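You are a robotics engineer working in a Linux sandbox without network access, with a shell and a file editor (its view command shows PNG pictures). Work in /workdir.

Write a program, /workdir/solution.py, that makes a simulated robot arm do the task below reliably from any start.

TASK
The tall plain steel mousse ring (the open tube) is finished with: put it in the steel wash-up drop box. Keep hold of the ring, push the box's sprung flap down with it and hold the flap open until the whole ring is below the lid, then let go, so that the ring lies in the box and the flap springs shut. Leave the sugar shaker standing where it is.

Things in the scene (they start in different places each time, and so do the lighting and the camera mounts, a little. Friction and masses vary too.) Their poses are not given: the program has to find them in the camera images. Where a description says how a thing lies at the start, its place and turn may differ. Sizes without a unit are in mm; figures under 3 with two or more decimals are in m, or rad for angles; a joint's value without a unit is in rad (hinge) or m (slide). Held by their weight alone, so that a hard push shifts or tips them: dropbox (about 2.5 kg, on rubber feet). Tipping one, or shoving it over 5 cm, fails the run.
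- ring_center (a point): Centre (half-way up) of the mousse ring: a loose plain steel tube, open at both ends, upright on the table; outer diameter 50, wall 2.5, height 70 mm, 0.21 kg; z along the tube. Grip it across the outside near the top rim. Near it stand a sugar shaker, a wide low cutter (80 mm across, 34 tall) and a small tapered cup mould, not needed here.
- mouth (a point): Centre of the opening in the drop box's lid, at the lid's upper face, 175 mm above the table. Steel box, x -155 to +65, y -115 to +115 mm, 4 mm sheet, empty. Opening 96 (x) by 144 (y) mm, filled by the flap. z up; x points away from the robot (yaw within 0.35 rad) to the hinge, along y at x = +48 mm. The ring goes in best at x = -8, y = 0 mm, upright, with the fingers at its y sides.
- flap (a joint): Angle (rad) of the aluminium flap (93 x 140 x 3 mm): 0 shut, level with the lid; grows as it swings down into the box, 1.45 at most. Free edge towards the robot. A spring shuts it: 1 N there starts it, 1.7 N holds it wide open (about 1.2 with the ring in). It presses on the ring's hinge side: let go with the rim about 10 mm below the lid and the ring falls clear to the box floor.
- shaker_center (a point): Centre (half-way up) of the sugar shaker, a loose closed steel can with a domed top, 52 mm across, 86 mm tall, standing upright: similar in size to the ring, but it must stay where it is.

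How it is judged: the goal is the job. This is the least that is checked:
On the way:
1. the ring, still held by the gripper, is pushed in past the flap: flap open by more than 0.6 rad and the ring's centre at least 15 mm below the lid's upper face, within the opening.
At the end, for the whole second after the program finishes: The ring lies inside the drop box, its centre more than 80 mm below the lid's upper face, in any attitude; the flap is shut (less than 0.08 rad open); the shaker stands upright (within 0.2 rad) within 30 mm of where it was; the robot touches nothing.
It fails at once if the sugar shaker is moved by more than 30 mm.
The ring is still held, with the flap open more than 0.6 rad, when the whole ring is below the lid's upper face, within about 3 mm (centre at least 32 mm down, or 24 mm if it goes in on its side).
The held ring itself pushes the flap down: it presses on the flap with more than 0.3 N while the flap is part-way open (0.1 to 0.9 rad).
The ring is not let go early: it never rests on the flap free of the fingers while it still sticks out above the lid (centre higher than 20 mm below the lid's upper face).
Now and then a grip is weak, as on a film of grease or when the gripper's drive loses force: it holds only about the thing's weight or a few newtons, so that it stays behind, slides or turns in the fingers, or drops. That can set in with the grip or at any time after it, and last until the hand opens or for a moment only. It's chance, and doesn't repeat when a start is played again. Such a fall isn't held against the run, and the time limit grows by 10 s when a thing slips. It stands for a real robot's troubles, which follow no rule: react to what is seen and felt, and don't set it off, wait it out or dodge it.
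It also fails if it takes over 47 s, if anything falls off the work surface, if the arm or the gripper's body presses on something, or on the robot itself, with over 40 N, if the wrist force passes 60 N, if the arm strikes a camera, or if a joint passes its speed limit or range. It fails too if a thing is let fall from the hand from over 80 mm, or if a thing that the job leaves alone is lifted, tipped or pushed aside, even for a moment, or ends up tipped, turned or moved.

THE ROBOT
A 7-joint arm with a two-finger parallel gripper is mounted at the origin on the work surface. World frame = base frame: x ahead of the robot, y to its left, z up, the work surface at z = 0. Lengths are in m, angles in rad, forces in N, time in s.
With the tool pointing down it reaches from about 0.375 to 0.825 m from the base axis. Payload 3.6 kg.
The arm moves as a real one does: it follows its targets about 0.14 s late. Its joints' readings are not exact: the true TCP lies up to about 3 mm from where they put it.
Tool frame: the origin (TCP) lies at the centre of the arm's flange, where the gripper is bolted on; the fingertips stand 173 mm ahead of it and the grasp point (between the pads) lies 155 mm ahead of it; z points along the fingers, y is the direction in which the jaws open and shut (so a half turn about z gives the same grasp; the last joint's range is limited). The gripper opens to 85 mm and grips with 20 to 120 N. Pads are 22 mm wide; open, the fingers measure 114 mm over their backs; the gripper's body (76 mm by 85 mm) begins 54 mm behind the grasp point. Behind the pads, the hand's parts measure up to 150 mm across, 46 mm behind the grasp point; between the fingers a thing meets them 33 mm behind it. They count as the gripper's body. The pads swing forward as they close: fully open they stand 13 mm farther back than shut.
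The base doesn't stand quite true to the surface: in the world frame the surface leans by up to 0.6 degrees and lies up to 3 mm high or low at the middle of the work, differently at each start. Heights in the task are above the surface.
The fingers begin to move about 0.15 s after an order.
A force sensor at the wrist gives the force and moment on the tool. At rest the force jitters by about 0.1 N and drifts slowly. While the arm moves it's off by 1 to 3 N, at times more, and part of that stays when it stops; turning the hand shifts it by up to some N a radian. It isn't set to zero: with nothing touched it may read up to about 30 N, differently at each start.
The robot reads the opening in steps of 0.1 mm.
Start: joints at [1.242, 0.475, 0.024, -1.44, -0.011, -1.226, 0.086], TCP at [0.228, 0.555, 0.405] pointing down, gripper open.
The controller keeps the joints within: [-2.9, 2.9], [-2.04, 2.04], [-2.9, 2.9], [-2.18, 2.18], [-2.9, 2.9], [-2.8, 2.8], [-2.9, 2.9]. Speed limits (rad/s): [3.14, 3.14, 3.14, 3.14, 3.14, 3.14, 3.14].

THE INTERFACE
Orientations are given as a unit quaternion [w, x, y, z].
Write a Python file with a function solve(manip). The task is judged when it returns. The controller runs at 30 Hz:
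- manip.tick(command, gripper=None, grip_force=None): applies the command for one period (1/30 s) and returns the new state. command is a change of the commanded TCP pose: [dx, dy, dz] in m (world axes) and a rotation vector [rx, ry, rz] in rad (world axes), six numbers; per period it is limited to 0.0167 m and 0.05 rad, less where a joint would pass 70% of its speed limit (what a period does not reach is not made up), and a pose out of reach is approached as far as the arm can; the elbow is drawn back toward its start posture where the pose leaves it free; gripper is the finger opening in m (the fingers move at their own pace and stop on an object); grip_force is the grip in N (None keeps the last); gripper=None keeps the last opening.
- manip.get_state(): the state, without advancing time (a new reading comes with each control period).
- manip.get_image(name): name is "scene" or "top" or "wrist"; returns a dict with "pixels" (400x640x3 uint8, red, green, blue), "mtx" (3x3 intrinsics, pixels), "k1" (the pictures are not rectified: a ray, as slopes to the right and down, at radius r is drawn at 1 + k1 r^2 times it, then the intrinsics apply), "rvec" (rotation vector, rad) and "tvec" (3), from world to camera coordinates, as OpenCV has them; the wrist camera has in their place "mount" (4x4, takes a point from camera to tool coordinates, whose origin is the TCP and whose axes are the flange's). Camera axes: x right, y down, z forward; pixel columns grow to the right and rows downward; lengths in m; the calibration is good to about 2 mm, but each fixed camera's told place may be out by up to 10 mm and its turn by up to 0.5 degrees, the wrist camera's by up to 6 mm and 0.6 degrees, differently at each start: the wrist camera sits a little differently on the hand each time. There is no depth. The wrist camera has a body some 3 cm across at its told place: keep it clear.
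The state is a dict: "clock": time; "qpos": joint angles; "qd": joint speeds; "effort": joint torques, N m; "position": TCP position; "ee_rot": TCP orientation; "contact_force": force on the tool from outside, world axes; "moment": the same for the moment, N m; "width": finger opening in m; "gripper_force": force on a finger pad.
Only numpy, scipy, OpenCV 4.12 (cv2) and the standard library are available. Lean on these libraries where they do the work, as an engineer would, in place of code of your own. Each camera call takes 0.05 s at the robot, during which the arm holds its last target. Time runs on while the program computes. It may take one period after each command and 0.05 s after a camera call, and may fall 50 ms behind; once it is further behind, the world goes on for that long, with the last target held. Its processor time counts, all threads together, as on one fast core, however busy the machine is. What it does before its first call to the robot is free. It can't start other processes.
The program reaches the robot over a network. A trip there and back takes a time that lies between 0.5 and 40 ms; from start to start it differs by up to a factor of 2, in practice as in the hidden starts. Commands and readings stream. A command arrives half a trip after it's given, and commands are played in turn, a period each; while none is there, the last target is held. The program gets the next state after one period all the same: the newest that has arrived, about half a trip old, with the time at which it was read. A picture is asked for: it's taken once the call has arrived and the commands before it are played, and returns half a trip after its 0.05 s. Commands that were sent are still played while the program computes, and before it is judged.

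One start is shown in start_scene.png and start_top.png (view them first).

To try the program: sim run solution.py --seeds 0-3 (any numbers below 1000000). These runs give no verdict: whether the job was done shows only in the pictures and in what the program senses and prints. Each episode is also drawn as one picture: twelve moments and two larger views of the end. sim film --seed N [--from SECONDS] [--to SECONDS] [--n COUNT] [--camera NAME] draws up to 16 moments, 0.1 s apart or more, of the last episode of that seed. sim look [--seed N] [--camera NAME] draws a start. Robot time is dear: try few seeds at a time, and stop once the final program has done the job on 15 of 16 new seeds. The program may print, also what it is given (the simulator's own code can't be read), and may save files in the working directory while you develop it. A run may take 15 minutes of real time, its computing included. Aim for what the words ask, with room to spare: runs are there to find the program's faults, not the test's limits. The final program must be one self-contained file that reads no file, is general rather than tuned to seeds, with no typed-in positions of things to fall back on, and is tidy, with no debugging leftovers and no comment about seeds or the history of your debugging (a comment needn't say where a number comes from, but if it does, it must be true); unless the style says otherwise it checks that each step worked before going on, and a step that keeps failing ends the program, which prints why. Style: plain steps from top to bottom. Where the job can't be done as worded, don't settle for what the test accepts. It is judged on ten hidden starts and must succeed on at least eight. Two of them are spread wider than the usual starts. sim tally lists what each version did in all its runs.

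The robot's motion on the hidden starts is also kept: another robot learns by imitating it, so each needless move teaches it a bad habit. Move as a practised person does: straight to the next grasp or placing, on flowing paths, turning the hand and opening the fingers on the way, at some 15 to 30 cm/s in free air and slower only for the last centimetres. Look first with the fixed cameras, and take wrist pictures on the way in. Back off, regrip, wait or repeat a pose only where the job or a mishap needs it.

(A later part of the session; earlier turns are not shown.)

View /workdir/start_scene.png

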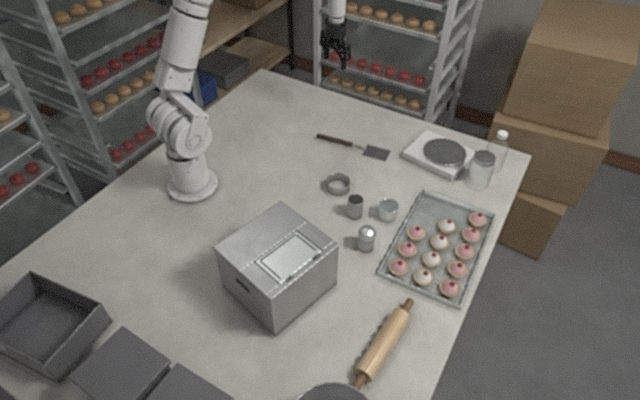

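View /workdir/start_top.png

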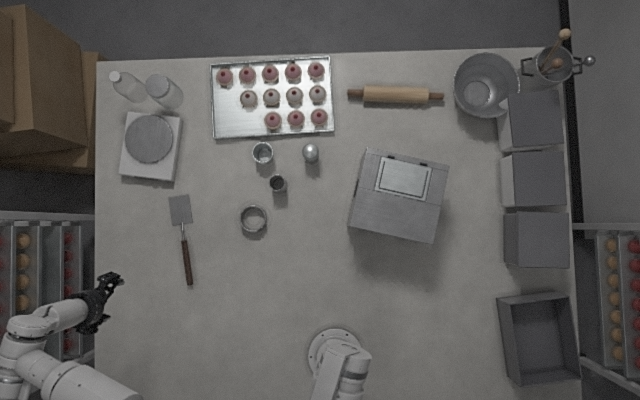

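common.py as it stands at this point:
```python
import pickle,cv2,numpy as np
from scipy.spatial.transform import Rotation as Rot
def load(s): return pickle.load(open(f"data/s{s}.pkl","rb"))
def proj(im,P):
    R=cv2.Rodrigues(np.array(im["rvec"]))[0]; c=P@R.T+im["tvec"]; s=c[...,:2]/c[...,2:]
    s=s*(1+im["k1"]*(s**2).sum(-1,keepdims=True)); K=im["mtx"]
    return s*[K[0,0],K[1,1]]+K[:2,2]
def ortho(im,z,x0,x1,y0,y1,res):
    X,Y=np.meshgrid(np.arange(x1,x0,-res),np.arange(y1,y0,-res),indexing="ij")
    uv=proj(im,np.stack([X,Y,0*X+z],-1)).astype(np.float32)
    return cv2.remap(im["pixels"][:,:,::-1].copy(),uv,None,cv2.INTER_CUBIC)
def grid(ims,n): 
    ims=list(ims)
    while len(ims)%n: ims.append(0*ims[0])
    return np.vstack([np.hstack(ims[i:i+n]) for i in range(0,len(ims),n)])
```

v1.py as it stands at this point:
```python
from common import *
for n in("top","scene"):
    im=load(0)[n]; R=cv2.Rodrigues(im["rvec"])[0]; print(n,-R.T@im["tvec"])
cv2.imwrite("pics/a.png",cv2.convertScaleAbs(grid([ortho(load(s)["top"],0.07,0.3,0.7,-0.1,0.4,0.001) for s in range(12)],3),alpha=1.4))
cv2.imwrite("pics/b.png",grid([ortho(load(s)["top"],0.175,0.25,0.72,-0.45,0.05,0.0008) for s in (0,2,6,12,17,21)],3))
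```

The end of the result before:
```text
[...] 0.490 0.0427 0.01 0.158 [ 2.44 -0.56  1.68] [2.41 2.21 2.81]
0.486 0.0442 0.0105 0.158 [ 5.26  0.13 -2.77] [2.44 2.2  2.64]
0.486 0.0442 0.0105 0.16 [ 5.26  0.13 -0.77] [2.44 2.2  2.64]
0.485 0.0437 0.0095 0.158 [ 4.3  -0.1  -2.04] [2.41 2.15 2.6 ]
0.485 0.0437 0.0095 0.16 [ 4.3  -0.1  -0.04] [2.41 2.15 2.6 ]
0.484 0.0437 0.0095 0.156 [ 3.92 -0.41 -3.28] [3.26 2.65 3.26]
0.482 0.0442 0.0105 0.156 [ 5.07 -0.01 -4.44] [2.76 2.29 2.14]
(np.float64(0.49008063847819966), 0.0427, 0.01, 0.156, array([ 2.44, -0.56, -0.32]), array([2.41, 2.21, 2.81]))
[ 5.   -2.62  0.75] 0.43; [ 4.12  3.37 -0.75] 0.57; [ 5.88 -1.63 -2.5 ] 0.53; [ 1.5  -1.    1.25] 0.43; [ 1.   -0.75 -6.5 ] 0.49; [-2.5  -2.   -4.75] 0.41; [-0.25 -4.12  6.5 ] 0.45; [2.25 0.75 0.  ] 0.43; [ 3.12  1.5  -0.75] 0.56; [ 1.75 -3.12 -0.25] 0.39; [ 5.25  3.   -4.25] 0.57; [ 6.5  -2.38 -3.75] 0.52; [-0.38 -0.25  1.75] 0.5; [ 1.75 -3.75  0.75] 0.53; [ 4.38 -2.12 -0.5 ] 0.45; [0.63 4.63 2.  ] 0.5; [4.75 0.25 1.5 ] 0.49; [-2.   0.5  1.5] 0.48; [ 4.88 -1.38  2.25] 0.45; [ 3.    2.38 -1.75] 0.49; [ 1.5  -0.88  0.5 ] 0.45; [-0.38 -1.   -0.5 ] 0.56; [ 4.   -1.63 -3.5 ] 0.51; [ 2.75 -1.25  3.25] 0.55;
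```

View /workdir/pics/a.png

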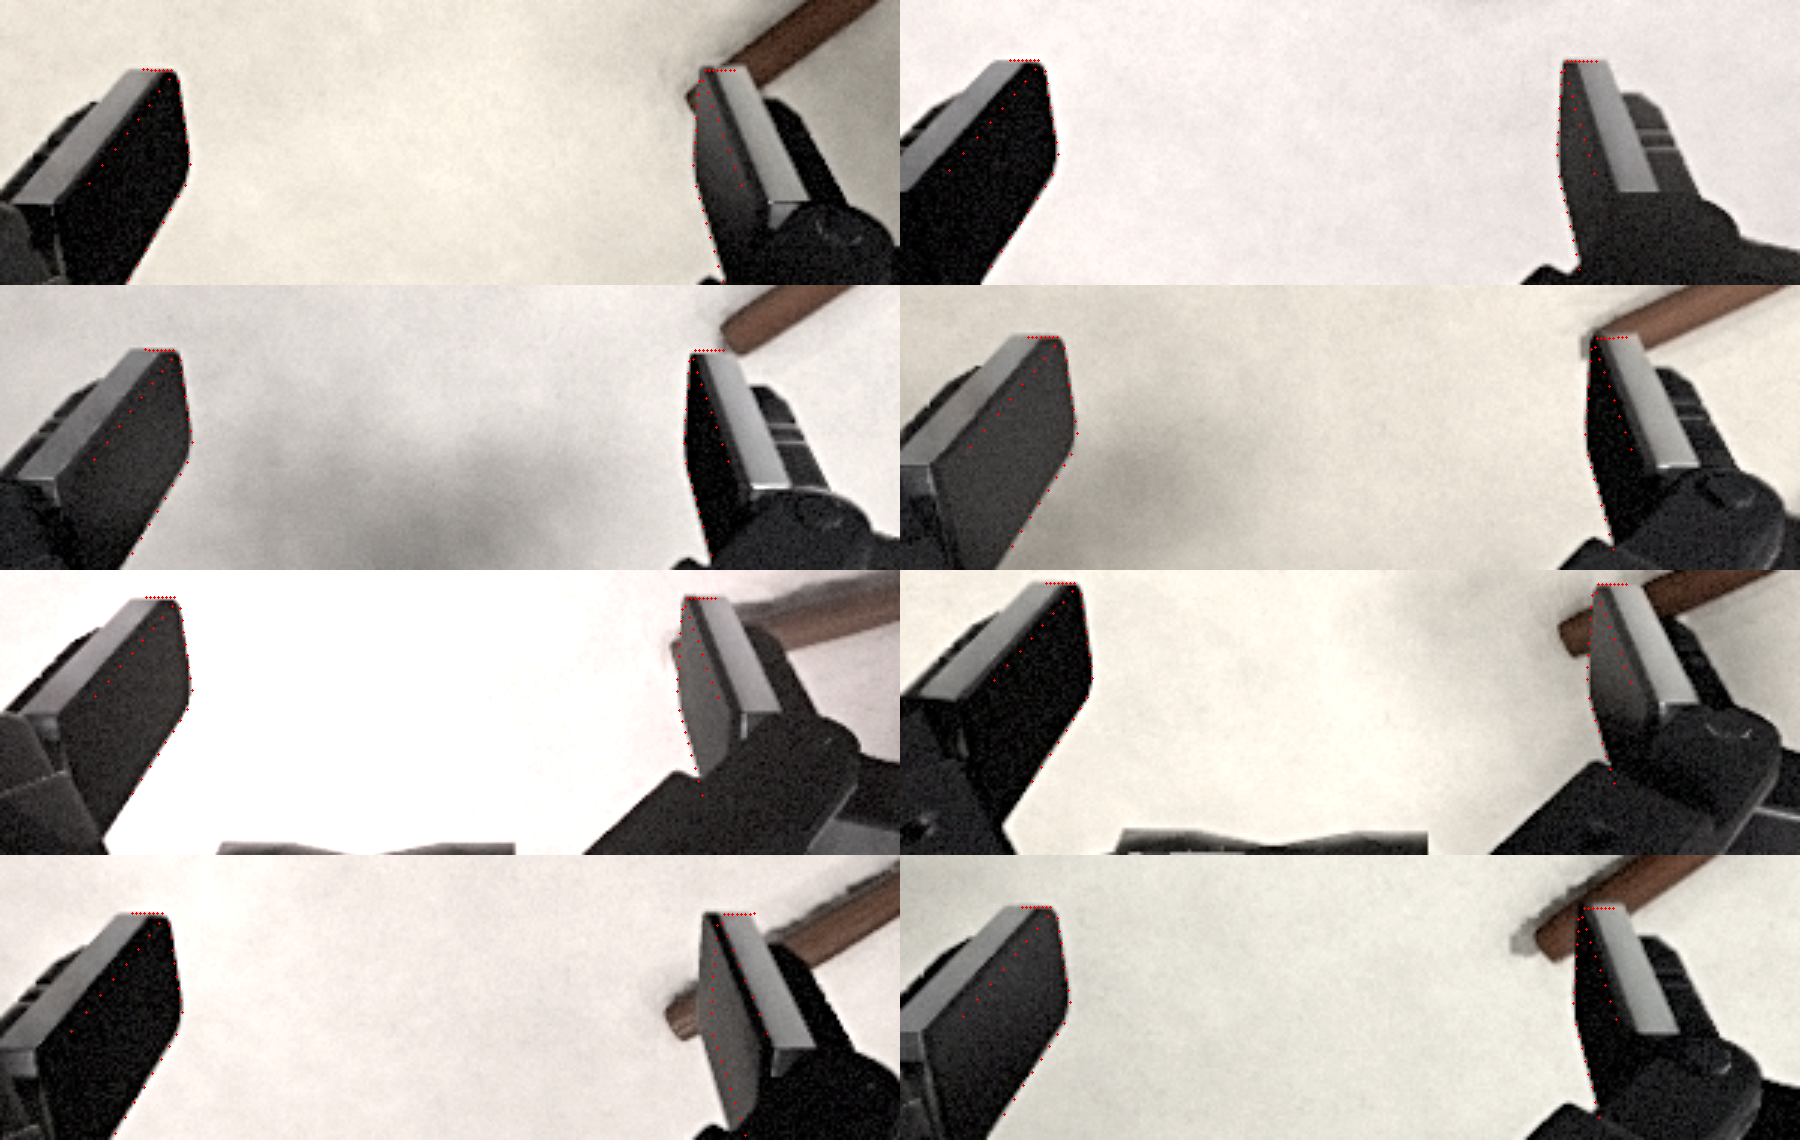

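```bash
cd /workdir; cat > rec.py <<'E'

# ---- development recorder ----
import pickle as _p, traceback as _tb
_solve = solve
class _Rec:
    def __init__(s, m): s.m=m; s.log=[]; s.ims=[]
    def tick(s, c, gripper=None, grip_force=None):
        if "_hook" in globals(): c, gripper, grip_force = _hook(s, c, gripper, grip_force)
        st=s.m.tick(c, gripper, grip_force); s.log.append((np.array(c), gripper, st)); return st
    def get_state(s): return s.m.get_state()
    def get_image(s, n):
        a=s.m.get_state(); im=s.m.get_image(n); s.ims.append((n, im, a, s.m.get_state(), len(s.log))); return im
def solve(manip):
    r=_Rec(manip)
    try: _solve(r)
    except Exception: print(_tb.format_exc())
    finally:
        tag=int(r.ims[0][1]["pixels"][::7,::7].astype(int).sum())
        _p.dump((r.log,r.ims,globals().get("DBG")),open(f"/workdir/data/run_{tag}.pkl","wb")); print("tag",tag)
E
cat > go.sh <<'E'
#!/bin/bash
# go.sh seeds file...
s=$1; shift; cat "$@" rec.py > try.py; sim run try.py --seeds $s | tee last.log | grep -v " tag "
awk '/^seed/{s=$2; sub(":","",s)} / tag /{print "mv data/run_"$2".pkl data/r"s".pkl"}' last.log | sh
E
chmod +x go.sh
cat > proto.py <<'E'

PINCH=0.160
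DT=1/30
def down(yaw): return Rotation.from_euler("ZX",[yaw,np.pi])
def limited(v,m): return v*min(1,m/(np.linalg.norm(v)+1e-12))
def tool_pose(st):
    T=np.eye(4); T[:3,:3]=Rotation.from_quat(st["ee_rot"],scalar_first=True).as_matrix(); T[:3,3]=st["position"]; return T
def calibrate(image,width):
    mount=np.array(image["mount"]); view=View(image,mount)
    g=cv2.GaussianBlur(np.exp(view.shade),(0,0),1.0); g/=np.median(g[::4,::4])
    dark,light=[],[];w=0.0098;z=0.160
    for y in (-width/2,width/2):
        for a,b,out in (((-0.008,y,z),(0.008,y,z),(0,-0.012*y,0)),((-w,y,z-0.025),(-w,y,z-0.003),(0,-0.012*y,0)),((w,1.02*y,z),(w,1.13*y,z),(0.0006,0,0))):
            e=np.linspace(a,b,8); dark.append(e-out); light.append(e+out)
    dark,light=np.vstack(dark),np.vstack(light)
    t,s=search(lambda t:np.tanh((view.sample(light-t[:,None],g)-view.sample(dark-t[:,None],g))/0.5).mean(1),(0,0,0),(0.01,)*3,(21,21,11))
    print("cal",t*1000,s); mount[:3,3]+=t; return mount
class Arm:
    def __init__(s,m):
        s.m=m; s.state=m.get_state(); T=tool_pose(s.state); s.rot=Rotation.from_matrix(T[:3,:3]); s.point=T[:3,3]+PINCH*T[:3,2]; s.v=np.zeros(3); s.w=np.zeros(3); s.opening=None
    def step(s,v,w):
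        s.v=s.v+limited(v-s.v,0.9*DT); s.w=s.w+limited(w-s.w,4*DT)
        rot=Rotation.from_rotvec(s.w*DT)*s.rot
        d=s.v*DT-PINCH*(rot.apply(UP)-s.rot.apply(UP)); s.point=s.point+s.v*DT; s.rot=rot
        s.state=s.m.tick(np.r_[d,s.w*DT],s.opening,60)
    def move(s,goal,rot,speed=0.28,within=0.0003):
        while True:
            e=goal-s.point; r=(rot*s.rot.inv()).as_rotvec(); d,a=np.linalg.norm(e),np.linalg.norm(r)
            if d<within and a<5*within: return
            rate=min(min(speed,np.sqrt(2*0.5*d))/(d+1e-9),min(1.3,np.sqrt(2*2.5*a))/(a+1e-9),12)
            s.step(e*rate,r*rate)
    def hold(s,n):
        for _ in range(n): s.step(np.zeros(3),np.zeros(3))
def rim(view,guess):
    a=np.linspace(0,2*np.pi,32,endpoint=False); c=np.c_[np.cos(a),np.sin(a),0*a]
    f=lambda t:np.tanh((view.sample(t[:,None]+c*0.0238)-view.sample(t[:,None]+c*0.021))/0.4).mean(1)
    return search(f,guess,(0.024,0.024,0.006),(21,21,3))
def solve(manip):
    np.set_printoptions(precision=4,suppress=True)
    top=View(manip.get_image("top")); w=manip.get_image("wrist"); arm=Arm(manip); mount=calibrate(w,arm.state["width"])
    _,bx,by,yaw=find_box(top); ring=np.r_[find_things(top)[0][0,:2],RING_H]; print(ring,bx,by,yaw)
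    R=down(0.2)
    def look():
        im=manip.get_image("wrist"); return View(im,tool_pose(manip.get_state())@mount)
    arm.move(ring+0.06*UP,R,within=0.08); print(rim(look(),ring))
    arm.move(ring+0.06*UP,R,within=0.01); print(rim(look(),ring))
    arm.move(ring+0.025*UP,R,0.1,within=0.005); print(rim(look(),ring))
    arm.hold(10); ring,sc=rim(look(),ring); print(ring,sc); ring[2]=RING_H
    arm.move(ring-0.008*UP,R,0.08); arm.opening=0; arm.hold(30); print(rim(look(),ring),arm.state["width"])
    arm.move(ring+0.22*UP,R,within=0.04); look()
    R=down(yaw); m=np.array([bx-0.008*np.cos(yaw),by-0.008*np.sin(yaw),LID_Z])
    arm.move(m+0.10*UP,R,within=0.06); look()
    arm.move(m+0.10*UP,R,within=0.01); look(); arm.move(m+0.09*UP,R); arm.hold(10); look()
    f0=arm.state["contact_force"]
    for z in np.arange(0.08,-0.037,-0.004):
        arm.move(m+(z-0.01)*UP,R,0.06,within=0.01)
        if np.linalg.norm(arm.state["contact_force"]-f0)>10: print("hit",z); break
    arm.hold(8); look(); arm.opening=0.062; arm.hold(20); look()
    arm.move(m+0.06*UP,R,0.15); arm.hold(10); look()
E
./go.sh 0-1 per.py proto.py
```

```text
seed 0: ran (14.62 s, 0.16 s of it while the program computed)
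  peaks (forces smoothed over 0.04 s; joint_speed as a share of its limit): {'wrist_N': 19.86, 'joint_speed': 0.36}
  printed:
    cal [ 5.125 -2.625  4.25 ] 0.6144342422485352
    [0.468 0.17  0.07 ] 0.5800000000000004 -0.32250000000000634 -0.3600000000000002
    (array([0.4662, 0.1532, 0.0678]), 0.9204418659210205)
    (array([0.4662, 0.1592, 0.0723]), 0.927251398563385)
    (array([0.462 , 0.1655, 0.0678]), 0.9329379796981812)
    [0.462  0.1655 0.0715] 0.9384750723838806
    (array([0.4674, 0.1688, 0.0813]), 0.6025751233100891) 0.047655
seed 1: ran (14.12 s, 0.15 s of it while the program computed)
  peaks (forces smoothed over 0.04 s; joint_speed as a share of its limit): {'wrist_N': 18.04, 'joint_speed': 0.31}
  printed:
    cal [4.125 3.375 3.   ] 0.7827246189117432
    [0.452 0.17  0.07 ] 0.5450000000000004 -0.15250000000000996 0.29999999999999916
    (array([0.4667, 0.1442, 0.0708]), 0.8342453241348267)
    (array([0.4646, 0.1478, 0.0678]), 0.8981114625930786)
    (array([0.4595, 0.1556, 0.061 ]), 0.9751406311988831)
    [0.4601 0.1562 0.0663] 0.9754801988601685
    (array([0.4613, 0.1565, 0.067 ]), 0.892410933971405) 0.047385000000000004
seed 0 drawn, picture: /workdir/pics/film_26_0.png
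seed 1 drawn, picture: /workdir/pics/film_26_1.png
2 run
```

```bash
cd /workdir; cat > show.py <<'E'
import sys
from common import *
s=sys.argv[1]; log,ims,dbg=pickle.load(open(f"data/r{s}.pkl","rb"))
out=[]
for n,im,a,b,k in ims[2:]:
    p=cv2.convertScaleAbs(im["pixels"][:,:,::-1],alpha=1.3); cv2.putText(p,"%.2f %s"%(b["clock"],n),(5,20),0,0.6,(0,255,255),2); out.append(p)
o=int(sys.argv[2]) if len(sys.argv)>2 else 0
cv2.imwrite("pics/a.png",grid(out[o:o+12],3))
E
cat > trace.py <<'E'
import sys
from common import *
np.set_printoptions(precision=1,suppress=True,linewidth=200)
log,ims,dbg=pickle.load(open(f"data/r{sys.argv[1]}.pkl","rb")); t0,t1,n=float(sys.argv[2]),float(sys.argv[3]),int(sys.argv[4])
c=ims[0][2]["position"].copy()
for i,(cmd,g,s) in enumerate(log):
    c+=cmd[:3]
    if t0<=s["clock"]<=t1:
        for m in ims:
            if m[4]==i: print("  pic %.3f -> %.3f"%(m[2]["clock"],m[3]["clock"]),m[2]["position"]*1e3,m[3]["position"]*1e3)
        if i%n==0: print("%.2f"%s["clock"],s["position"]*1e3,(c-s["position"])*1e3,"F",s["contact_force"]-log[0][2]["contact_force"],"w %.1f g %.1f"%(s["width"]*1e3,s["gripper_force"]))
E
python3 show.py 0; python3 trace.py 0 0 20 5
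```

View /workdir/pics/a.png

View /workdir/pics/film_26_0.png

```text
  pic 0.000 -> 0.067 [227.3 554.8 403.2] [227.3 554.8 403.2]
  pic 0.067 -> 0.150 [227.3 554.8 403.2] [227.3 554.7 403.2]
0.34 [227.3 554.7 403.2] [ 0.5 -0.8 -0.3] F [0. 0. 0.] w 85.5 g 0.0
0.51 [227.7 553.6 403.7] [ 10.4 -16.1  -5.6] F [-0.1  0.7 -0. ] w 85.5 g 0.0
0.68 [237.4 537.  398.8] [ 22.6 -34.6 -11. ] F [-1.2  1.   0.5] w 85.5 g 0.0
0.84 [259.6 503.2 389.2] [ 24.4 -39.2 -12.7] F [ 0.5 -0.7 -0.1] w 85.5 g 0.0
1.01 [283.8 465.2 378.2] [ 24.2 -39.6 -13. ] F [ 1.7  0.1 -0.6] w 85.5 g 0.0
1.18 [308.  426.9 367. ] [ 24.1 -39.7 -13.1] F [ 1.6 -1.3 -0.1] w 85.5 g 0.0
1.34 [332.2 388.6 355.7] [ 24.  -39.8 -13.1] F [ 1.3 -0.2 -1.6] w 85.5 g 0.0
1.51 [356.2 350.2 344.7] [ 23.9 -39.8 -13.4] F [ 2.9 -0.5 -0.7] w 85.5 g 0.0
1.68 [380.1 311.6 335.7] [ 24.  -39.6 -15.7] F [ 2.2 -1.8 -0.1] w 85.5 g 0.0
1.84 [404.2 273.4 324.7] [ 24.  -39.7 -16. ] F [ 2.9 -1.6 -0.4] w 85.5 g 0.0
  pic 1.842 -> 1.925 [404.2 273.4 324.7] [416.2 254.3 319.1]
2.09 [431.6 228.4 311.4] [ 17.5 -28.1 -12.5] F [ 3.5 -2.7 -0.5] w 85.5 g 0.0
2.26 [447.7 202.  301.9] [ 14.8 -23.2  -9.3] F [ 3.7 -1.9  0.5] w 85.5 g 0.0
  pic 2.292 -> 2.375 [450.9 195.7 300.1] [457.8 182.8 296.5]
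2.51 [463.7 175.3 293.8] [  3.6  -4.1 -11.7] F [ 2.8 -2.9 -0.3] w 85.5 g 0.0
2.67 [468.9 171.8 284.3] [ -1.2  -1.4 -18.9] F [ 3.6 -2.3 -0. ] w 85.5 g 0.0
  pic 2.742 -> 2.825 [469.5 171.2 277.7] [469.2 171.  269.1]
2.92 [469.  170.6 262.8] [-1.  -0.5 -6.2] F [ 3.9 -2.8 -0.4] w 85.5 g 0.0
3.09 [468.7 170.7 258.7] [-0.8 -0.6 -2.1] F [ 3.5 -2.  -0.3] w 85.5 g 0.0
  pic 3.158 -> 3.242 [468.7 170.7 258.2] [468.6 170.9 257.6]
3.34 [468.5 171.1 257.1] [-1.5 -1.7 -6. ] F [ 3.4 -2.8 -0.1] w 85.5 g 0.0
3.51 [466.9 171.7 252.3] [ -2.2  -4.  -14.2] F [ 3.6 -2.3 -0.4] w 85.5 g 0.0
3.67 [464.9 169.6 239.8] [ -2.3  -3.6 -14.4] F [ 2.8 -2.7 -0.2] w 85.5 g 0.0
3.84 [463.3 166.7 228. ] [-1.3 -1.2 -5.8] F [ 3.4 -2.7 -0.4] w 85.5 g 0.0
4.01 [462.8 165.9 224.2] [-0.8 -0.4 -2. ] F [ 3.2 -2.2 -0.3] w 85.5 g 0.0
4.17 [462.8 165.8 223.4] [-0.7 -0.2 -1.2] F [ 3.2 -2.4 -0.1] w 66.3 g 0.0
4.34 [463.  165.8 223.5] [-1.  -0.3 -1.3] F [ 3.2 -1.8 14.3] w 47.7 g 64.0
4.51 [463.2 165.9 223.5] [-1.1 -0.3 -1.2] F [ 2.7 -1.7 18.6] w 47.7 g 64.8
4.67 [463.3 165.9 223.5] [-1.3 -0.4 -1.2] F [ 2.3 -1.7 17.5] w 47.7 g 64.6
4.84 [463.3 165.9 223.5] [-1.3 -0.4 -1.2] F [ 2.2 -1.6 18.1] w 47.7 g 64.6
  pic 4.842 -> 4.925 [463.3 165.9 223.5] [463.3 165.9 223.5]
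5.09 [463.2 165.9 223.7] [-1.1 -0.3 13.6] F [ 3.2 -2.7 -1.9] w 47.7 g 62.5
5.26 [460.4 164.5 237.5] [ 1.7  1.  39.1] F [ 2.3 -3.6 -3.5] w 47.7 g 62.4
5.42 [461.7 164.6 275.5] [ 0.3  0.9 47.7] F [ 2.9 -2.4 -3.4] w 47.7 g 62.4
5.59 [462.  165.4 321.3] [-0.   0.2 48.6] F [ 2.1 -1.6 -2. ] w 47.7 g 62.4
5.76 [462.4 164.6 367.8] [-0.4  0.9 43.4] F [ 3.4 -3.6 -2.1] w 47.7 g 62.4
  pic 5.758 -> 5.842 [462.4 164.6 367.8] [462.4 164.8 389.4]
6.01 [462.  164.5 412.8] [  2.7 -10.8  25.2] F [ 3.  -1.4 -2.7] w 47.7 g 62.4
6.17 [465.  153.6 435.3] [  6.7 -30.8  14. ] F [ 2.3 -2.  -1.1] w 47.7 g 62.5
6.34 [472.9 121.6 447.7] [  9.  -43.6   0.8] F [ 2.7 -2.7 -1.5] w 47.7 g 62.5
6.51 [482.   77.6 450.4] [ 10.3 -45.1  -3.6] F [ 1.5 -3.8 -2.7] w 47.7 g 62.4
6.67 [492.1  32.4 449.6] [ 10.6 -45.3  -4.2] F [ 3.8 -3.7 -2. ] w 47.7 g 62.5
6.84 [502.4 -12.9 448.1] [ 10.6 -45.5  -4.3] F [ 4.1 -4.  -1.7] w 47.7 g 62.5
7.01 [512.7 -58.2 446.6] [ 10.6 -45.6  -4.3] F [ 3.4 -4.  -1.8] w 47.7 g 62.5
7.17 [ 523.1 -103.5  445.1] [ 10.6 -45.8  -4.4] F [ 3.  -3.2 -2. ] w 47.7 g 62.5
7.34 [ 532.9 -150.   443.9] [ 11.2 -44.8  -4.7] F [ 4.9 -4.9 -2.2] w 47.7 g 62.5
7.51 [ 543.2 -195.3  442.4] [ 11.2 -45.   -4.8] F [ 3.1 -3.9 -2.9] w 47.7 g 62.5
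  pic 7.608 -> 7.692 [ 549.4 -222.5  441.6] [ 554.4 -245.   440.8]
7.76 [ 555.2 -261.6  439.8] [  8.4 -19.3  -3.6] F [ 4.5 -4.6 -2.4] w 47.7 g 62.5
7.92 [ 564.1 -280.1  439. ] [  5.6 -27.5  -3.6] F [ 3.4 -3.9 -1.7] w 47.7 g 62.4
  pic 7.958 -> 8.042 [ 566.5 -284.1  438.7] [ 568.7 -298.1  438.1]
8.18 [ 568.1 -313.7  437.3] [ 4.4 -5.9 -9.4] F [ 3.8 -3.5 -1.9] w 47.7 g 62.5
8.34 [ 573.1 -317.4  430.3] [-0.6 -2.3 -5.2] F [ 3.4 -5.3 -2.3] w 47.7 g 62.5
8.51 [ 574.6 -319.   428.3] [-2.1 -0.7 -3.1] F [ 3.6 -4.5 -2.6] w 47.7 g 62.4
8.68 [ 574.9 -318.5  425.3] [-2.4 -1.2 -0.1] F [ 3.5 -5.2 -2.8] w 47.7 g 62.4
  pic 8.675 -> 8.758 [ 574.9 -318.5  425.3] [ 575.2 -318.   424.2]
8.93 [ 574.8 -318.   424.2] [-2.3 -1.7 -8. ] F [ 3.3 -5.2 -1.6] w 47.7 g 62.4
9.09 [ 573.6 -318.9  417.4] [ -1.1  -0.8 -11.2] F [ 3.  -5.4 -2.1] w 47.7 g 62.4
9.26 [ 572.8 -319.2  409.7] [ -0.3  -0.5 -13.5] F [ 3.5 -5.1 -2.3] w 47.7 g 62.4
9.43 [ 572.7 -319.3  399.9] [ -0.2  -0.4 -13.7] F [ 3.5 -4.9 -1.8] w 47.7 g 62.4
9.59 [ 573.  -319.4  389.5] [ -0.5  -0.3 -13.3] F [ 4.1 -4.8  3. ] w 47.7 g 63.0
9.76 [ 572.7 -319.4  378.2] [ -0.2  -0.2 -12. ] F [ 2.3 -4.7  1.6] w 47.7 g 62.9
9.93 [ 572.8 -319.4  367.5] [ -0.3  -0.2 -11.3] F [ 1.6 -4.1  0.3] w 47.7 g 62.7
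10.09 [ 573.  -319.4  357.3] [ -0.5  -0.3 -11.1] F [ 1.6 -4.1  0.1] w 47.7 g 62.6
10.26 [ 573.2 -319.4  347.3] [ -0.7  -0.3 -11.1] F [ 0.7 -4.1 -1. ] w 47.7 g 62.6
10.43 [ 573.2 -319.4  337.4] [ -0.7  -0.3 -11.2] F [ 1.9 -4.2 -0.9] w 47.7 g 62.6
10.59 [ 573.3 -319.4  327.4] [ -0.8  -0.3 -11.2] F [ 1.9 -4.2 -0.9] w 47.7 g 62.5
10.76 [ 573.3 -319.4  317.5] [ -0.8  -0.3 -11.3] F [ 1.3 -4.9 -0.9] w 47.7 g 62.5
10.93 [ 573.3 -319.4  307.5] [ -0.8  -0.2 -10.3] F [ 2.1 -4.9 -2.1] w 47.7 g 62.5
11.09 [ 573.2 -319.3  299.6] [-0.7 -0.3 -2.4] F [ 1.8 -4.6 -2.6] w 47.7 g 62.4
  pic 11.158 -> 11.242 [ 573.2 -319.4  299. ] [ 573.3 -319.4  298.6]
11.34 [ 573.3 -319.5  298.3] [-0.8 -0.2 -1.2] F [ 1.7 -4.3 -2.5] w 47.7 g 62.4
11.51 [ 573.8 -319.7  298.2] [-1.3 -0.  -1. ] F [ 3.6 -5.1 -0.1] w 58.3 g 0.0
11.68 [ 573.8 -319.6  297.9] [-1.2 -0.  -0.7] F [ 1.2 -4.4  4. ] w 62.0 g 1.3
11.84 [ 573.6 -319.6  297.2] [-1.1 -0.1 -0.1] F [ 3.2 -5.1  3.2] w 62.0 g 1.2
  pic 11.908 -> 11.992 [ 573.5 -319.6  297.3] [ 573.3 -319.5  297.5]
12.09 [ 573.2 -319.5  297.8] [-0.7 -0.2  5.4] F [ 2.1 -4.2  1. ] w 62.0 g 1.1
12.26 [ 571.4 -318.9  304. ] [ 1.1 -0.7 23.1] F [ 0.7 -3.1 -1.1] w 62.0 g 0.9
12.43 [ 572.5 -319.7  328.4] [ 0.  -0.  23.7] F [ 1.5 -3.8  0.5] w 62.0 g 0.7
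12.59 [ 573.3 -319.5  353.9] [-0.7 -0.2 23.3] F [ 3.2 -4.4 -0.3] w 62.0 g 0.0
12.76 [ 573.6 -318.9  378.3] [-1.  -0.8 14.4] F [ 3.2 -5.   0.5] w 62.0 g 0.0
12.93 [ 573.4 -319.2  392.9] [-0.9 -0.5  1.7] F [ 3.6 -5.4  0.1] w 62.0 g 0.0
13.09 [ 573.3 -319.3  395.6] [-0.8 -0.4 -0.9] F [ 3.7 -4.9 -0.2] w 62.0 g 0.0
```

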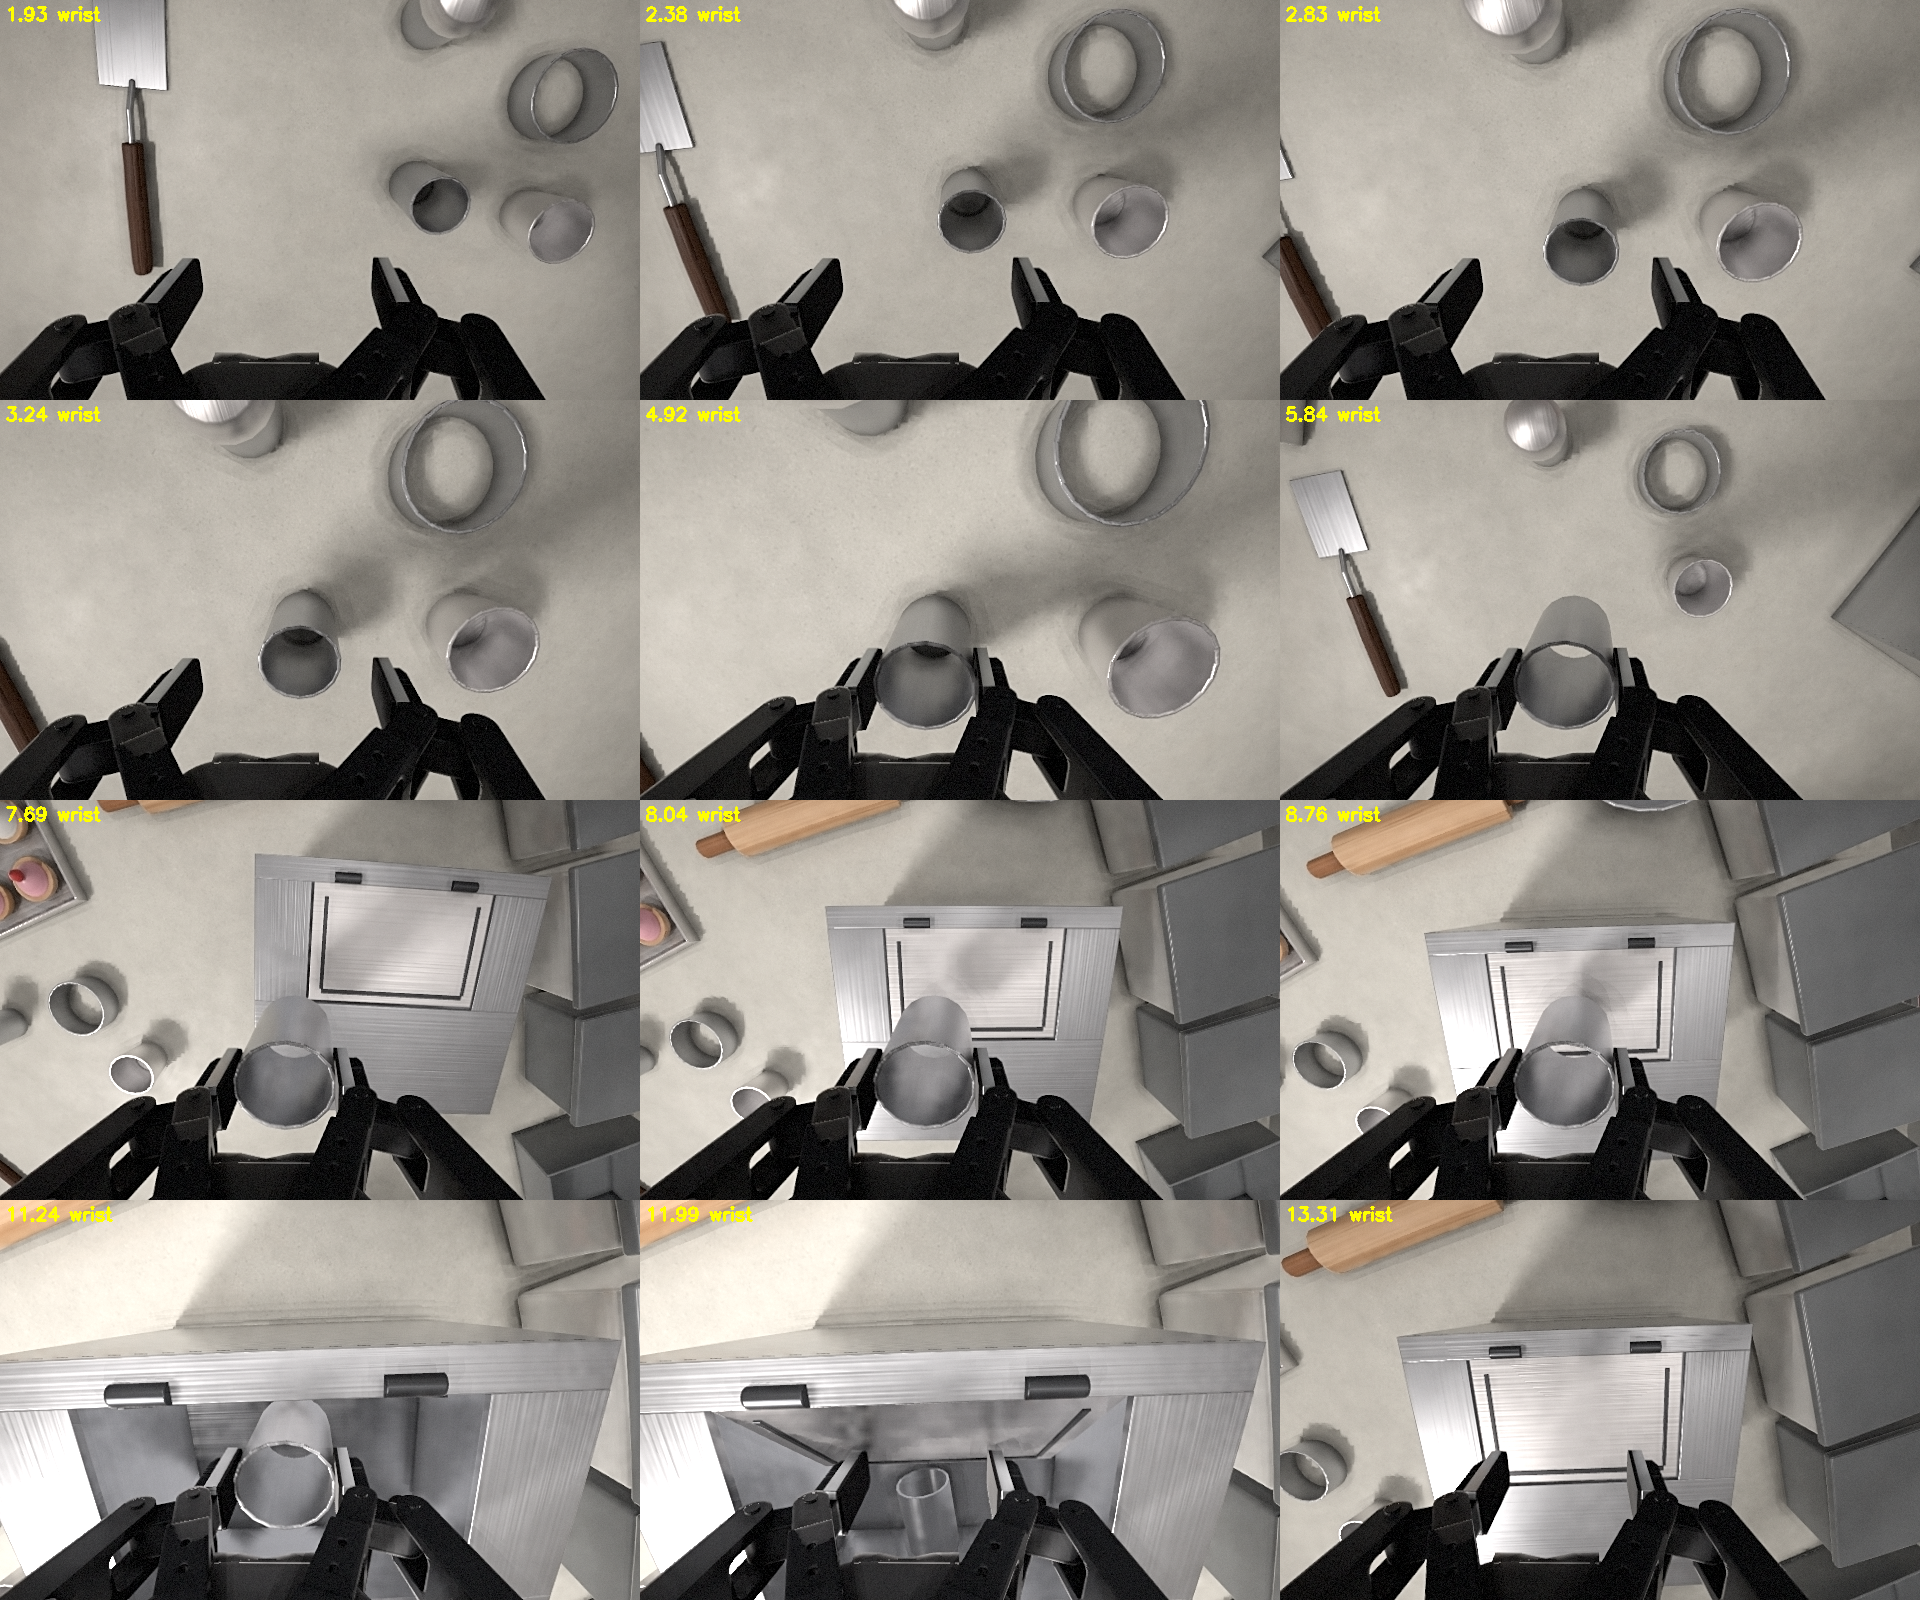

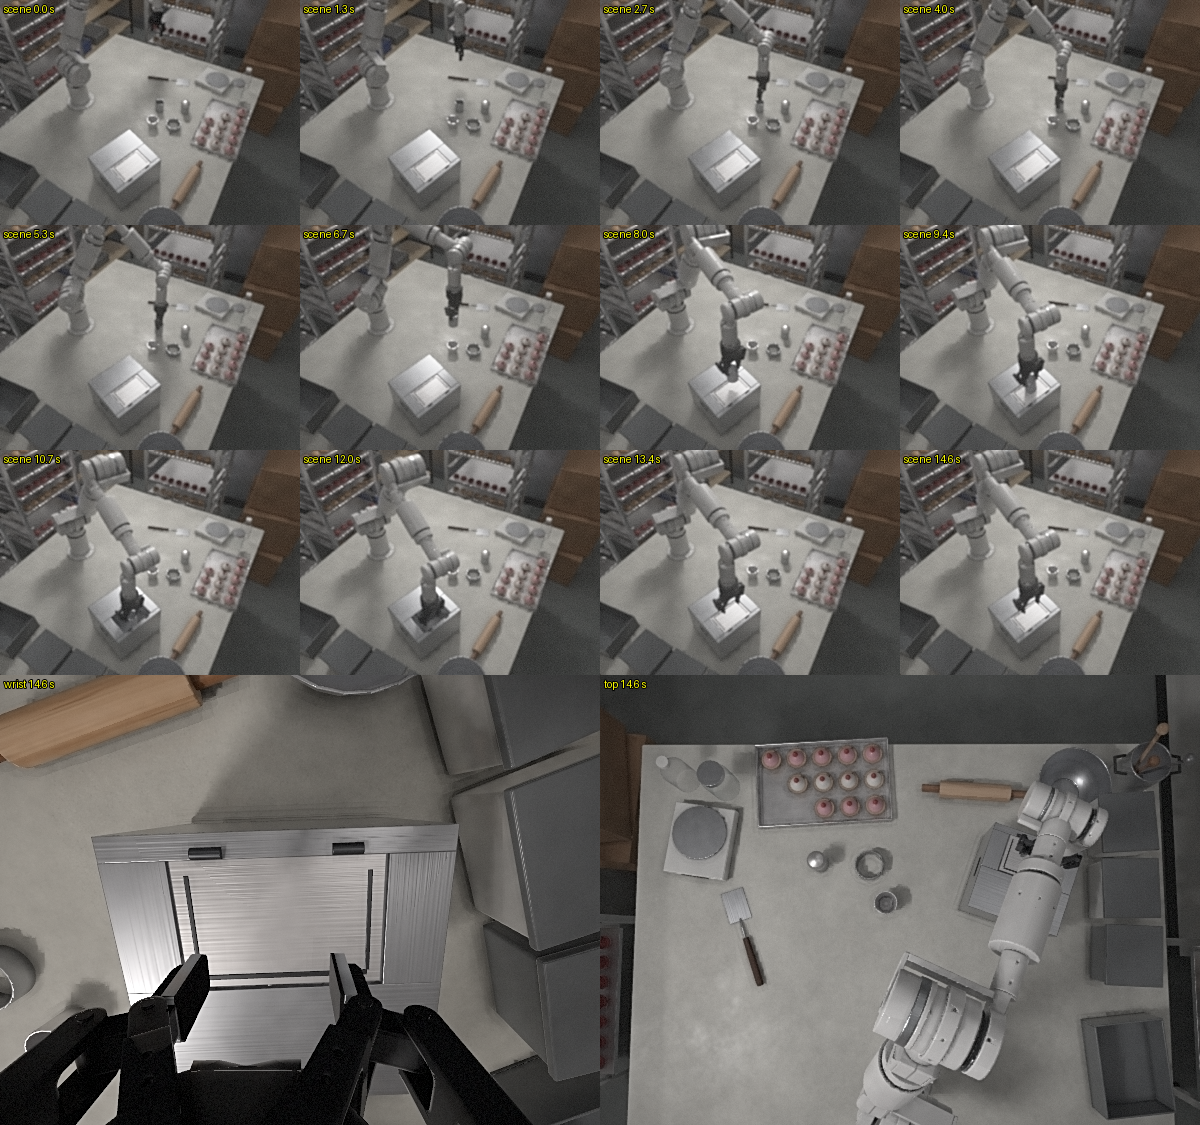

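```bash
cd /workdir; cat > solution.py <<'E'
"""Put the tall steel mousse ring into the drop box, through its sprung flap.

The top camera finds the ring and the box, and wrist pictures on the way in refine both.
Lengths are in m, angles in rad, forces in N.
"""
from collections import namedtuple

import cv2
import numpy as np
from scipy.spatial.transform import Rotation, Slerp

cv2.setNumThreads(1)

X, Y, UP = np.eye(3)
PERIOD = 1 / 30

RING_R, RING_BORE, RING_H = 0.025, 0.0225, 0.070
LID_Z = 0.175
LID_MIDDLE, LID_HALF = np.array([-0.045, 0.0]), np.array([0.110, 0.115])   # in the mouth's frame
ENTRY = np.array([-0.008, 0.0, 0.0])    # where the ring goes in
SHELF = np.array([-0.100, 0.0, 0.0])    # the fixed part of the lid, where the ring can be regripped

PINCH = 0.160          # flange to the point that is steered: between the tips of the open fingers
BITE = 0.008           # the pinch point lies this far below the ring's rim
RELEASE_DEPTH = 0.034  # rim below the lid on letting go, so that the ring falls less than 80 mm
OPEN, AJAR = 0.080, 0.060
GRIP_FORCE = 50
FAST, SLOW = 0.28, 0.09

Tube = namedtuple("Tube", "centre axis")
Box = namedtuple("Box", "mouth yaw")
HELD = Tube((PINCH - BITE + RING_H / 2) * UP, -UP)    # a well held ring, in the tool frame


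class Failure(Exception):
    """The job cannot go on."""


class Mishap(Exception):
    """A step went wrong in a way that another try may mend."""


# ---------------------------------------------------------------- geometry

def unit(v):
    return v / (np.linalg.norm(v, axis=-1, keepdims=True) + 1e-12)


def limited(v, most):
    return unit(v) * min(np.linalg.norm(v), most)


def heading(yaw):
    return np.stack([np.cos(yaw), np.sin(yaw), np.zeros_like(yaw)], -1)


def pointing_down(yaw, pitch=0.0):
    """Tool orientation; a positive pitch swings the fingers towards the camera's side."""
    return Rotation.from_euler("ZXY", [yaw, np.pi, pitch])


def on_box(box, point):
    return box.mouth + Rotation.from_euler("z", box.yaw).apply(point)


def gap_to_box(box, points):
    """Distance of points from the box as seen from above, negative over the lid."""
    local = Rotation.from_euler("z", -box.yaw).apply(points - box.mouth)[..., :2]
    beyond = abs(local - LID_MIDDLE) - LID_HALF
    return np.linalg.norm(np.maximum(beyond, 0), axis=-1) + np.minimum(beyond.max(-1), 0)


def search(score, guess, span, count):
    """Maximise score(trials, is_coarse) on ever finer grids; returns the best trial and its score."""
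    best, span, count = np.array(guess, float), np.array(span, float), np.array(count)
    for level in range(5):
        axes = [np.linspace(-s, s, n) for s, n in zip(span, count)]
        trials = best + np.stack(np.meshgrid(*axes), -1).reshape(-1, len(best))
        scores = score(trials, level == 0)
        best = trials[scores.argmax()]
        span, count = 2 * span / np.maximum(count - 1, 4), np.minimum(count, 5)
    return best, float(scores.max())


# ---------------------------------------------------------------- seeing

class View:
    """A picture and its camera's pose; a fixed camera's pose comes with the picture."""

    def __init__(self, image, pose=None):
        if pose is None:
            to_camera = np.eye(4)
            to_camera[:3, :3] = Rotation.from_rotvec(np.array(image["rvec"])).as_matrix()
            to_camera[:3, 3] = image["tvec"]
            pose = np.linalg.inv(to_camera)
        self.turn, self.place = pose[:3, :3].astype(np.float32), pose[:3, 3].astype(np.float32)
        self.mtx, self.k1 = np.asarray(image["mtx"]).tolist(), float(image["k1"])
        self.pixels = np.asarray(image["pixels"])
        self.grey = cv2.cvtColor(self.pixels, cv2.COLOR_RGB2GRAY).astype(np.float32)
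        self.shade = np.log(self.grey + 8)

    def project(self, points):
        p = (points.reshape(-1, 3).astype(np.float32) - self.place) @ self.turn
        x, y = (p[:, :2].T / p[:, 2]).reshape(2, *points.shape[:-1])
        stretch = 1 + self.k1 * (x * x + y * y)
        (fx, _, cx), (_, fy, cy), _ = self.mtx
        return fx * stretch * x + cx, fy * stretch * y + cy

    def sample(self, layer, points):
        return cv2.remap(layer, *self.project(points), cv2.INTER_LINEAR, borderMode=cv2.BORDER_REPLICATE)


def edges(shade):
    """Direction of the brightness gradient: of length near 1 on an edge and near 0 elsewhere."""
    smooth = cv2.GaussianBlur(shade, (0, 0), 0.6)
    gx, gy = cv2.Sobel(smooth, -1, 1, 0) / 8, cv2.Sobel(smooth, -1, 0, 1) / 8
    size = np.sqrt(gx * gx + gy * gy + 0.03 ** 2)
    return gx / size, gy / size


def unsigned(x, y):
    """Double a direction's angle, so that opposite directions count as the same."""
    return x * x - y * y, 2 * x * y


def work_area(height, step):
    x, y = np.meshgrid(np.arange(0.15, 0.85, step), np.arange(-0.62, 0.62, step), indexing="ij")
    return np.dstack([x, y, np.full_like(x, height)])


def find_box(top):
    """Match the flap's dark border line and its two hinges in the top picture."""
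    step, half = 0.0025, 34
    grid = work_area(LID_Z, step)
    marks = cv2.morphologyEx(top.sample(top.shade, grid), cv2.MORPH_BLACKHAT, np.ones((5, 5), np.uint8))
    marks = cv2.GaussianBlur(np.minimum(marks, 0.4), (0, 0), 0.8)
    drawing = np.zeros((181, 181), np.float32)     # a pixel to the mm, the mouth at (90, 90)
    cv2.polylines(drawing, [np.array([(-60, 38), (-60, -37), (60, -37), (60, 38)]) + 90], False, 1, 2)
    drawing[138:146, 35:56] = drawing[138:146, 125:146] = 1
    drawing = cv2.GaussianBlur(drawing, (0, 0), 2.2)
    found = []
    for yaw in np.linspace(-0.6, 0.6, 21):
        turn = cv2.getRotationMatrix2D((90, 90), np.degrees(yaw), 0.001 / step)
        turn[:, 2] += half - 90
        template = cv2.warpAffine(drawing, turn, (2 * half + 1, 2 * half + 1))
        _, match, _, (col, row) = cv2.minMaxLoc(cv2.matchTemplate(marks, template, cv2.TM_CCOEFF_NORMED))
        found.append((match, row + half, col + half, yaw))
    match, row, col, yaw = max(found)
    if match < 0.3:
        raise Failure("the drop box is not to be seen")
    return Box(grid[row, col], yaw)


def find_ring_and_neighbours(top):
    """From above the ring is a dark, colourless disc as wide as its bore; its neighbours are circles."""
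    step = 0.002
    grid = work_area(RING_H, step)
    signed = edges(top.sample(top.shade, grid))
    colour = cv2.blur(top.sample(top.pixels, grid), (13, 13))
    steel = cv2.cvtColor(colour, cv2.COLOR_RGB2HSV)[..., 1] < 32
    v, u = np.mgrid[-22:23, -22:23]
    distance, angle = np.hypot(u, v), np.arctan2(v, u)

    def roundness(field, radius, order):
        band = np.maximum(0, 1 - abs(distance - radius / step))
        return steel * sum(cv2.filter2D(part, -1, band * wave(order * angle) / band.sum())
                           for part, wave in zip(field, (np.cos, np.sin)))

    _, match, _, (col, row) = cv2.minMaxLoc(roundness(signed, RING_BORE - 0.001, 1))
    if match < 0.7:
        raise Failure("the ring is not to be seen")
    rim = grid[row, col]
    circles = np.max([roundness(unsigned(*signed), radius, 2) for radius in (0.0235, 0.028)], 0)
    others = grid[(circles > 0.5) & (circles == cv2.dilate(circles, np.ones((25, 25), np.uint8)))]
    return Tube(rim - RING_H / 2 * UP, UP), others[np.linalg.norm(others - rim, axis=1) > 0.06]


def calibrate_mount(image, width):
    """Shift the wrist camera's told place until the open pads are drawn where it sees them."""
    mount = np.array(image["mount"], float)
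    view = View(image, mount)
    grey = cv2.GaussianBlur(view.grey, (0, 0), 1.0) / np.median(view.grey[::4, ::4])
    side, outline, outward = 0.0098, [], []
    for y in (-width / 2, width / 2):
        for start, end, out in (((-0.008, y, PINCH), (0.008, y, PINCH), -np.sign(y) * Y),
                                ((-side, y, PINCH - 0.025), (-side, y, PINCH - 0.003), -np.sign(y) * Y),
                                ((side, 1.02 * y, PINCH), (side, 1.13 * y, PINCH), X)):
            outline.extend(np.linspace(start, end, 8))
            outward.extend([0.0005 * out] * 8)
    outline, outward = np.array(outline), np.array(outward)

    def score(shifts, _):
        points = outline - shifts[:, None]
        return np.tanh(2 * (view.sample(grey, points + outward) - view.sample(grey, points - outward))).mean(1)

    shift, match = search(score, (0, 0, 0), (0.01, 0.01, 0.01), (21, 21, 11))
    if match > 0.3:
        mount[:3, 3] += shift
    return mount


def tube_scorer(view):
    """Returns score(centres, axes, is_coarse): how well the ring's outline lies along the picture's edges."""
    sharp = cv2.merge(unsigned(*edges(view.shade)))
    fields = cv2.blur(sharp, (3, 3)), cv2.blur(sharp, (5, 5))
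    circle = np.linspace(-np.pi, np.pi, 21)[None]
    along = np.linspace(-1, 1, 7)[None]

    def score(centres, axes, is_coarse):
        sight = view.place - centres
        axes = axes * np.where((sight * axes).sum(1, keepdims=True) < 0, -1, 1)
        across = sight - axes * (sight * axes).sum(1, keepdims=True)
        limb = np.arccos(np.minimum(1, RING_R / np.linalg.norm(across, axis=1, keepdims=True)))
        frames = np.stack([unit(across), np.cross(axes, unit(across)), axes * RING_H / 2], 1)
        fits = []
        for radius, angle, end in ((RING_R, circle, 1), (RING_BORE, circle, 1),
                                   (RING_R, limb * np.linspace(-1, 1, 11), -1),
                                   (RING_R, limb, along), (RING_R, -limb, along)):
            curve = np.stack(np.broadcast_arrays(radius * np.cos(angle), radius * np.sin(angle), end), -1)
            u, v = view.project(centres[:, None] + curve @ frames)
            du, dv = np.gradient(u, axis=1), np.gradient(v, axis=1)
            seen = cv2.remap(fields[is_coarse], u, v, cv2.INTER_LINEAR)
            c, s = unsigned(dv, -du)
            fits.append((seen[..., 0] * c + seen[..., 1] * s) / (du * du + dv * dv + 1e-6))
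        return np.hstack(fits).mean(1)

    return score


def fit_standing(views, near, reach):
    scorers = [tube_scorer(view) for view in views]

    def score(trials, is_coarse):
        return np.mean([s(trials, UP, is_coarse) for s in scorers], 0)

    steps = int(reach / 0.0015) | 1
    centre, match = search(score, near, (reach, reach, 0.005), (steps, steps, 3))
    return Tube(centre, UP), match


def fit_held(view, tool):
    """The ring's pose in the tool frame: between the pads it can slide, and turn about their axis."""
    scorer = tube_scorer(view)

    def tubes(trials):
        x, slide, tilt = trials.T[..., None]
        axes = -np.sin(tilt) * X - np.cos(tilt) * UP
        return Tube(PINCH * UP + x * X - (RING_H / 2 - BITE + slide) * axes, axes)

    def score(trials, is_coarse):
        centres, axes = tubes(trials)
        return scorer(centres @ tool[:3, :3].T + tool[:3, 3], axes @ tool[:3, :3].T, is_coarse)

    best, match = search(score, (0, -0.006, 0), (0.01, 0.024, 0.75), (9, 13, 11))
    return tubes(best), match


def fit_flap(view, box):
    """Refine the box's pose on the dark border line of the shut flap."""
    side = np.linspace((-0.030, 0.060, 0), (0.034, 0.060, 0), 8)
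    line = np.vstack([side, side * (1, -1, 1), np.linspace((-0.037, -0.055, 0), (-0.037, 0.055, 0), 14)])
    beside = 0.004 * np.array([Y] * 16 + [X] * 14)
    points = np.vstack([line, line + beside, line - beside])
    layers = cv2.GaussianBlur(view.shade, (0, 0), 1.0), cv2.GaussianBlur(view.shade, (0, 0), 1.5)

    def score(trials, is_coarse):
        turns = Rotation.from_rotvec(-trials[:, 3:] * UP).as_matrix()
        on, left, right = np.hsplit(view.sample(layers[is_coarse], trials[:, None, :3] + points @ turns), 3)
        return np.tanh(np.maximum(np.minimum(left, right) - on, 0) / 0.5).mean(1)

    best, match = search(score, (*box.mouth, box.yaw), (0.024, 0.024, 0.005, 0.05), (17, 17, 3, 5))
    return Box(best[:3], best[3]), match


def tool_pose(before, after, clock):
    """The tool's pose at a time between two readings."""
    share = np.clip((clock - before["clock"]) / max(after["clock"] - before["clock"], 1e-6), 0, 1)
    turns = Rotation.from_quat([before["ee_rot"], after["ee_rot"]], scalar_first=True)
    pose = np.eye(4)
    pose[:3, :3] = Slerp([0, 1], turns)(share).as_matrix()
    pose[:3, 3] = np.average([before["position"], after["position"]], 0, [1 - share, share])
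    return pose
E
cat > v5.py <<'E'
from common import *
from solution import *
import time
np.set_printoptions(precision=1,suppress=True,linewidth=200)
for s in (0,1):
    log,ims,_=pickle.load(open(f"data/r{s}.pkl","rb"))
    top=View(ims[0][1]); mount=calibrate_mount(ims[1][1],0.0854); box=find_box(top); ring,o=find_ring_and_neighbours(top); print(ring.centre*1e3,box.mouth*1e3,box.yaw,len(o))
    for k,(n,im,a,b,_) in enumerate(ims[2:]):
        t=time.time(); T=tool_pose(a,b,b["clock"]-0.05); v=View(im,T@mount)
        if k<5: r,m=fit_standing([v],ring.centre,0.024); print(k,"stand",r.centre*1e3,"%.2f"%m,end=" ")
        if k>=4: r,m=fit_held(v,T); print(k,"held",(r.centre-HELD.centre)*1e3,"%.3f %.2f"%(r.axis[0],m),end=" ")
        if k>=6: r,m=fit_flap(v,box); print("flap",r.mouth*1e3,"%.3f %.2f"%(r.yaw,m),end=" ")
        print("t %.3f"%(time.time()-t))
E
python3 v5.py
```

```text
[468. 170.  35.] [ 580.  -322.5  175. ] -0.36 8
0 stand [461.8 165.3  34.7] 0.67 t 0.011
1 stand [459.8 165.7  32.2] 0.62 t 0.010
2 stand [460.7 164.8  34.7] 0.63 t 0.010
3 stand [460.7 164.6  34.7] 0.63 t 0.010
4 stand [460.9 165.5  35.3] 0.65 4 held [-1.6  0.   0.7] -0.009 0.63 t 0.018
5 held [-2.2  0.   1.3] -0.000 0.68 t 0.008
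6 held [-2.   0.   1.3] -0.000 0.58 flap [ 575.5 -322.7  173.1] -0.327 0.95 t 0.035
7 held [-1.9  0.   1.3] -0.000 0.52 flap [ 574.9 -322.9  174.1] -0.340 0.69 t 0.039
8 held [-2.  0.  1.] -0.000 0.56 flap [ 574.9 -323.1  174.1] -0.333 0.74 t 0.033
9 held [-2.5  0.   1.2] 0.009 0.58 flap [ 603.8 -320.4  172.2] -0.326 0.24 t 0.035
10 held [ -1.6   0.  -29.8] -0.675 0.36 flap [ 592.  -316.7  171.6] -0.293 0.25 t 0.033
11 held [ -2.3   0.  -29. ] -0.675 0.33 flap [ 574.2 -323.3  173.4] -0.324 0.81 t 0.033
[452. 170.  35.] [ 542.5 -152.5  175. ] 0.29999999999999993 9
0 stand [462.3 153.3  30.3] 0.65 t 0.010
1 stand [460.6 156.3  31.9] 0.63 t 0.009
2 stand [460.1 155.9  30.9] 0.62 t 0.009
3 stand [460.3 156.1  31.9] 0.62 t 0.009
4 stand [461.8 156.3  32.5] 0.60 4 held [-3.4  0.   3.5] 0.009 0.60 t 0.019
5 held [-4.2  0.   4.2] 0.009 0.65 t 0.011
6 held [-4.   0.   4.5] 0.019 0.65 flap [ 550.9 -168.4  173.1] 0.325 0.77 t 0.031
7 held [-4.   0.   4.5] 0.019 0.63 flap [ 550.9 -167.9  174.4] 0.316 0.53 t 0.035
8 held [-4.   0.   4.7] 0.009 0.59 flap [ 549.8 -168.8  173.4] 0.331 0.62 t 0.032
9 held [-1.7  0.   3.7] -0.047 0.62 flap [ 566.5 -143.9  179.7] 0.334 0.21 t 0.032
10 held [ -2.1   0.  -25.9] -0.695 0.41 flap [ 553.6 -152.7  169.7] 0.261 0.23 t 0.033
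11 held [ -1.3   0.  -27.4] -0.688 0.35 flap [ 549.8 -168.8  173.1] 0.320 0.77 t 0.031
```

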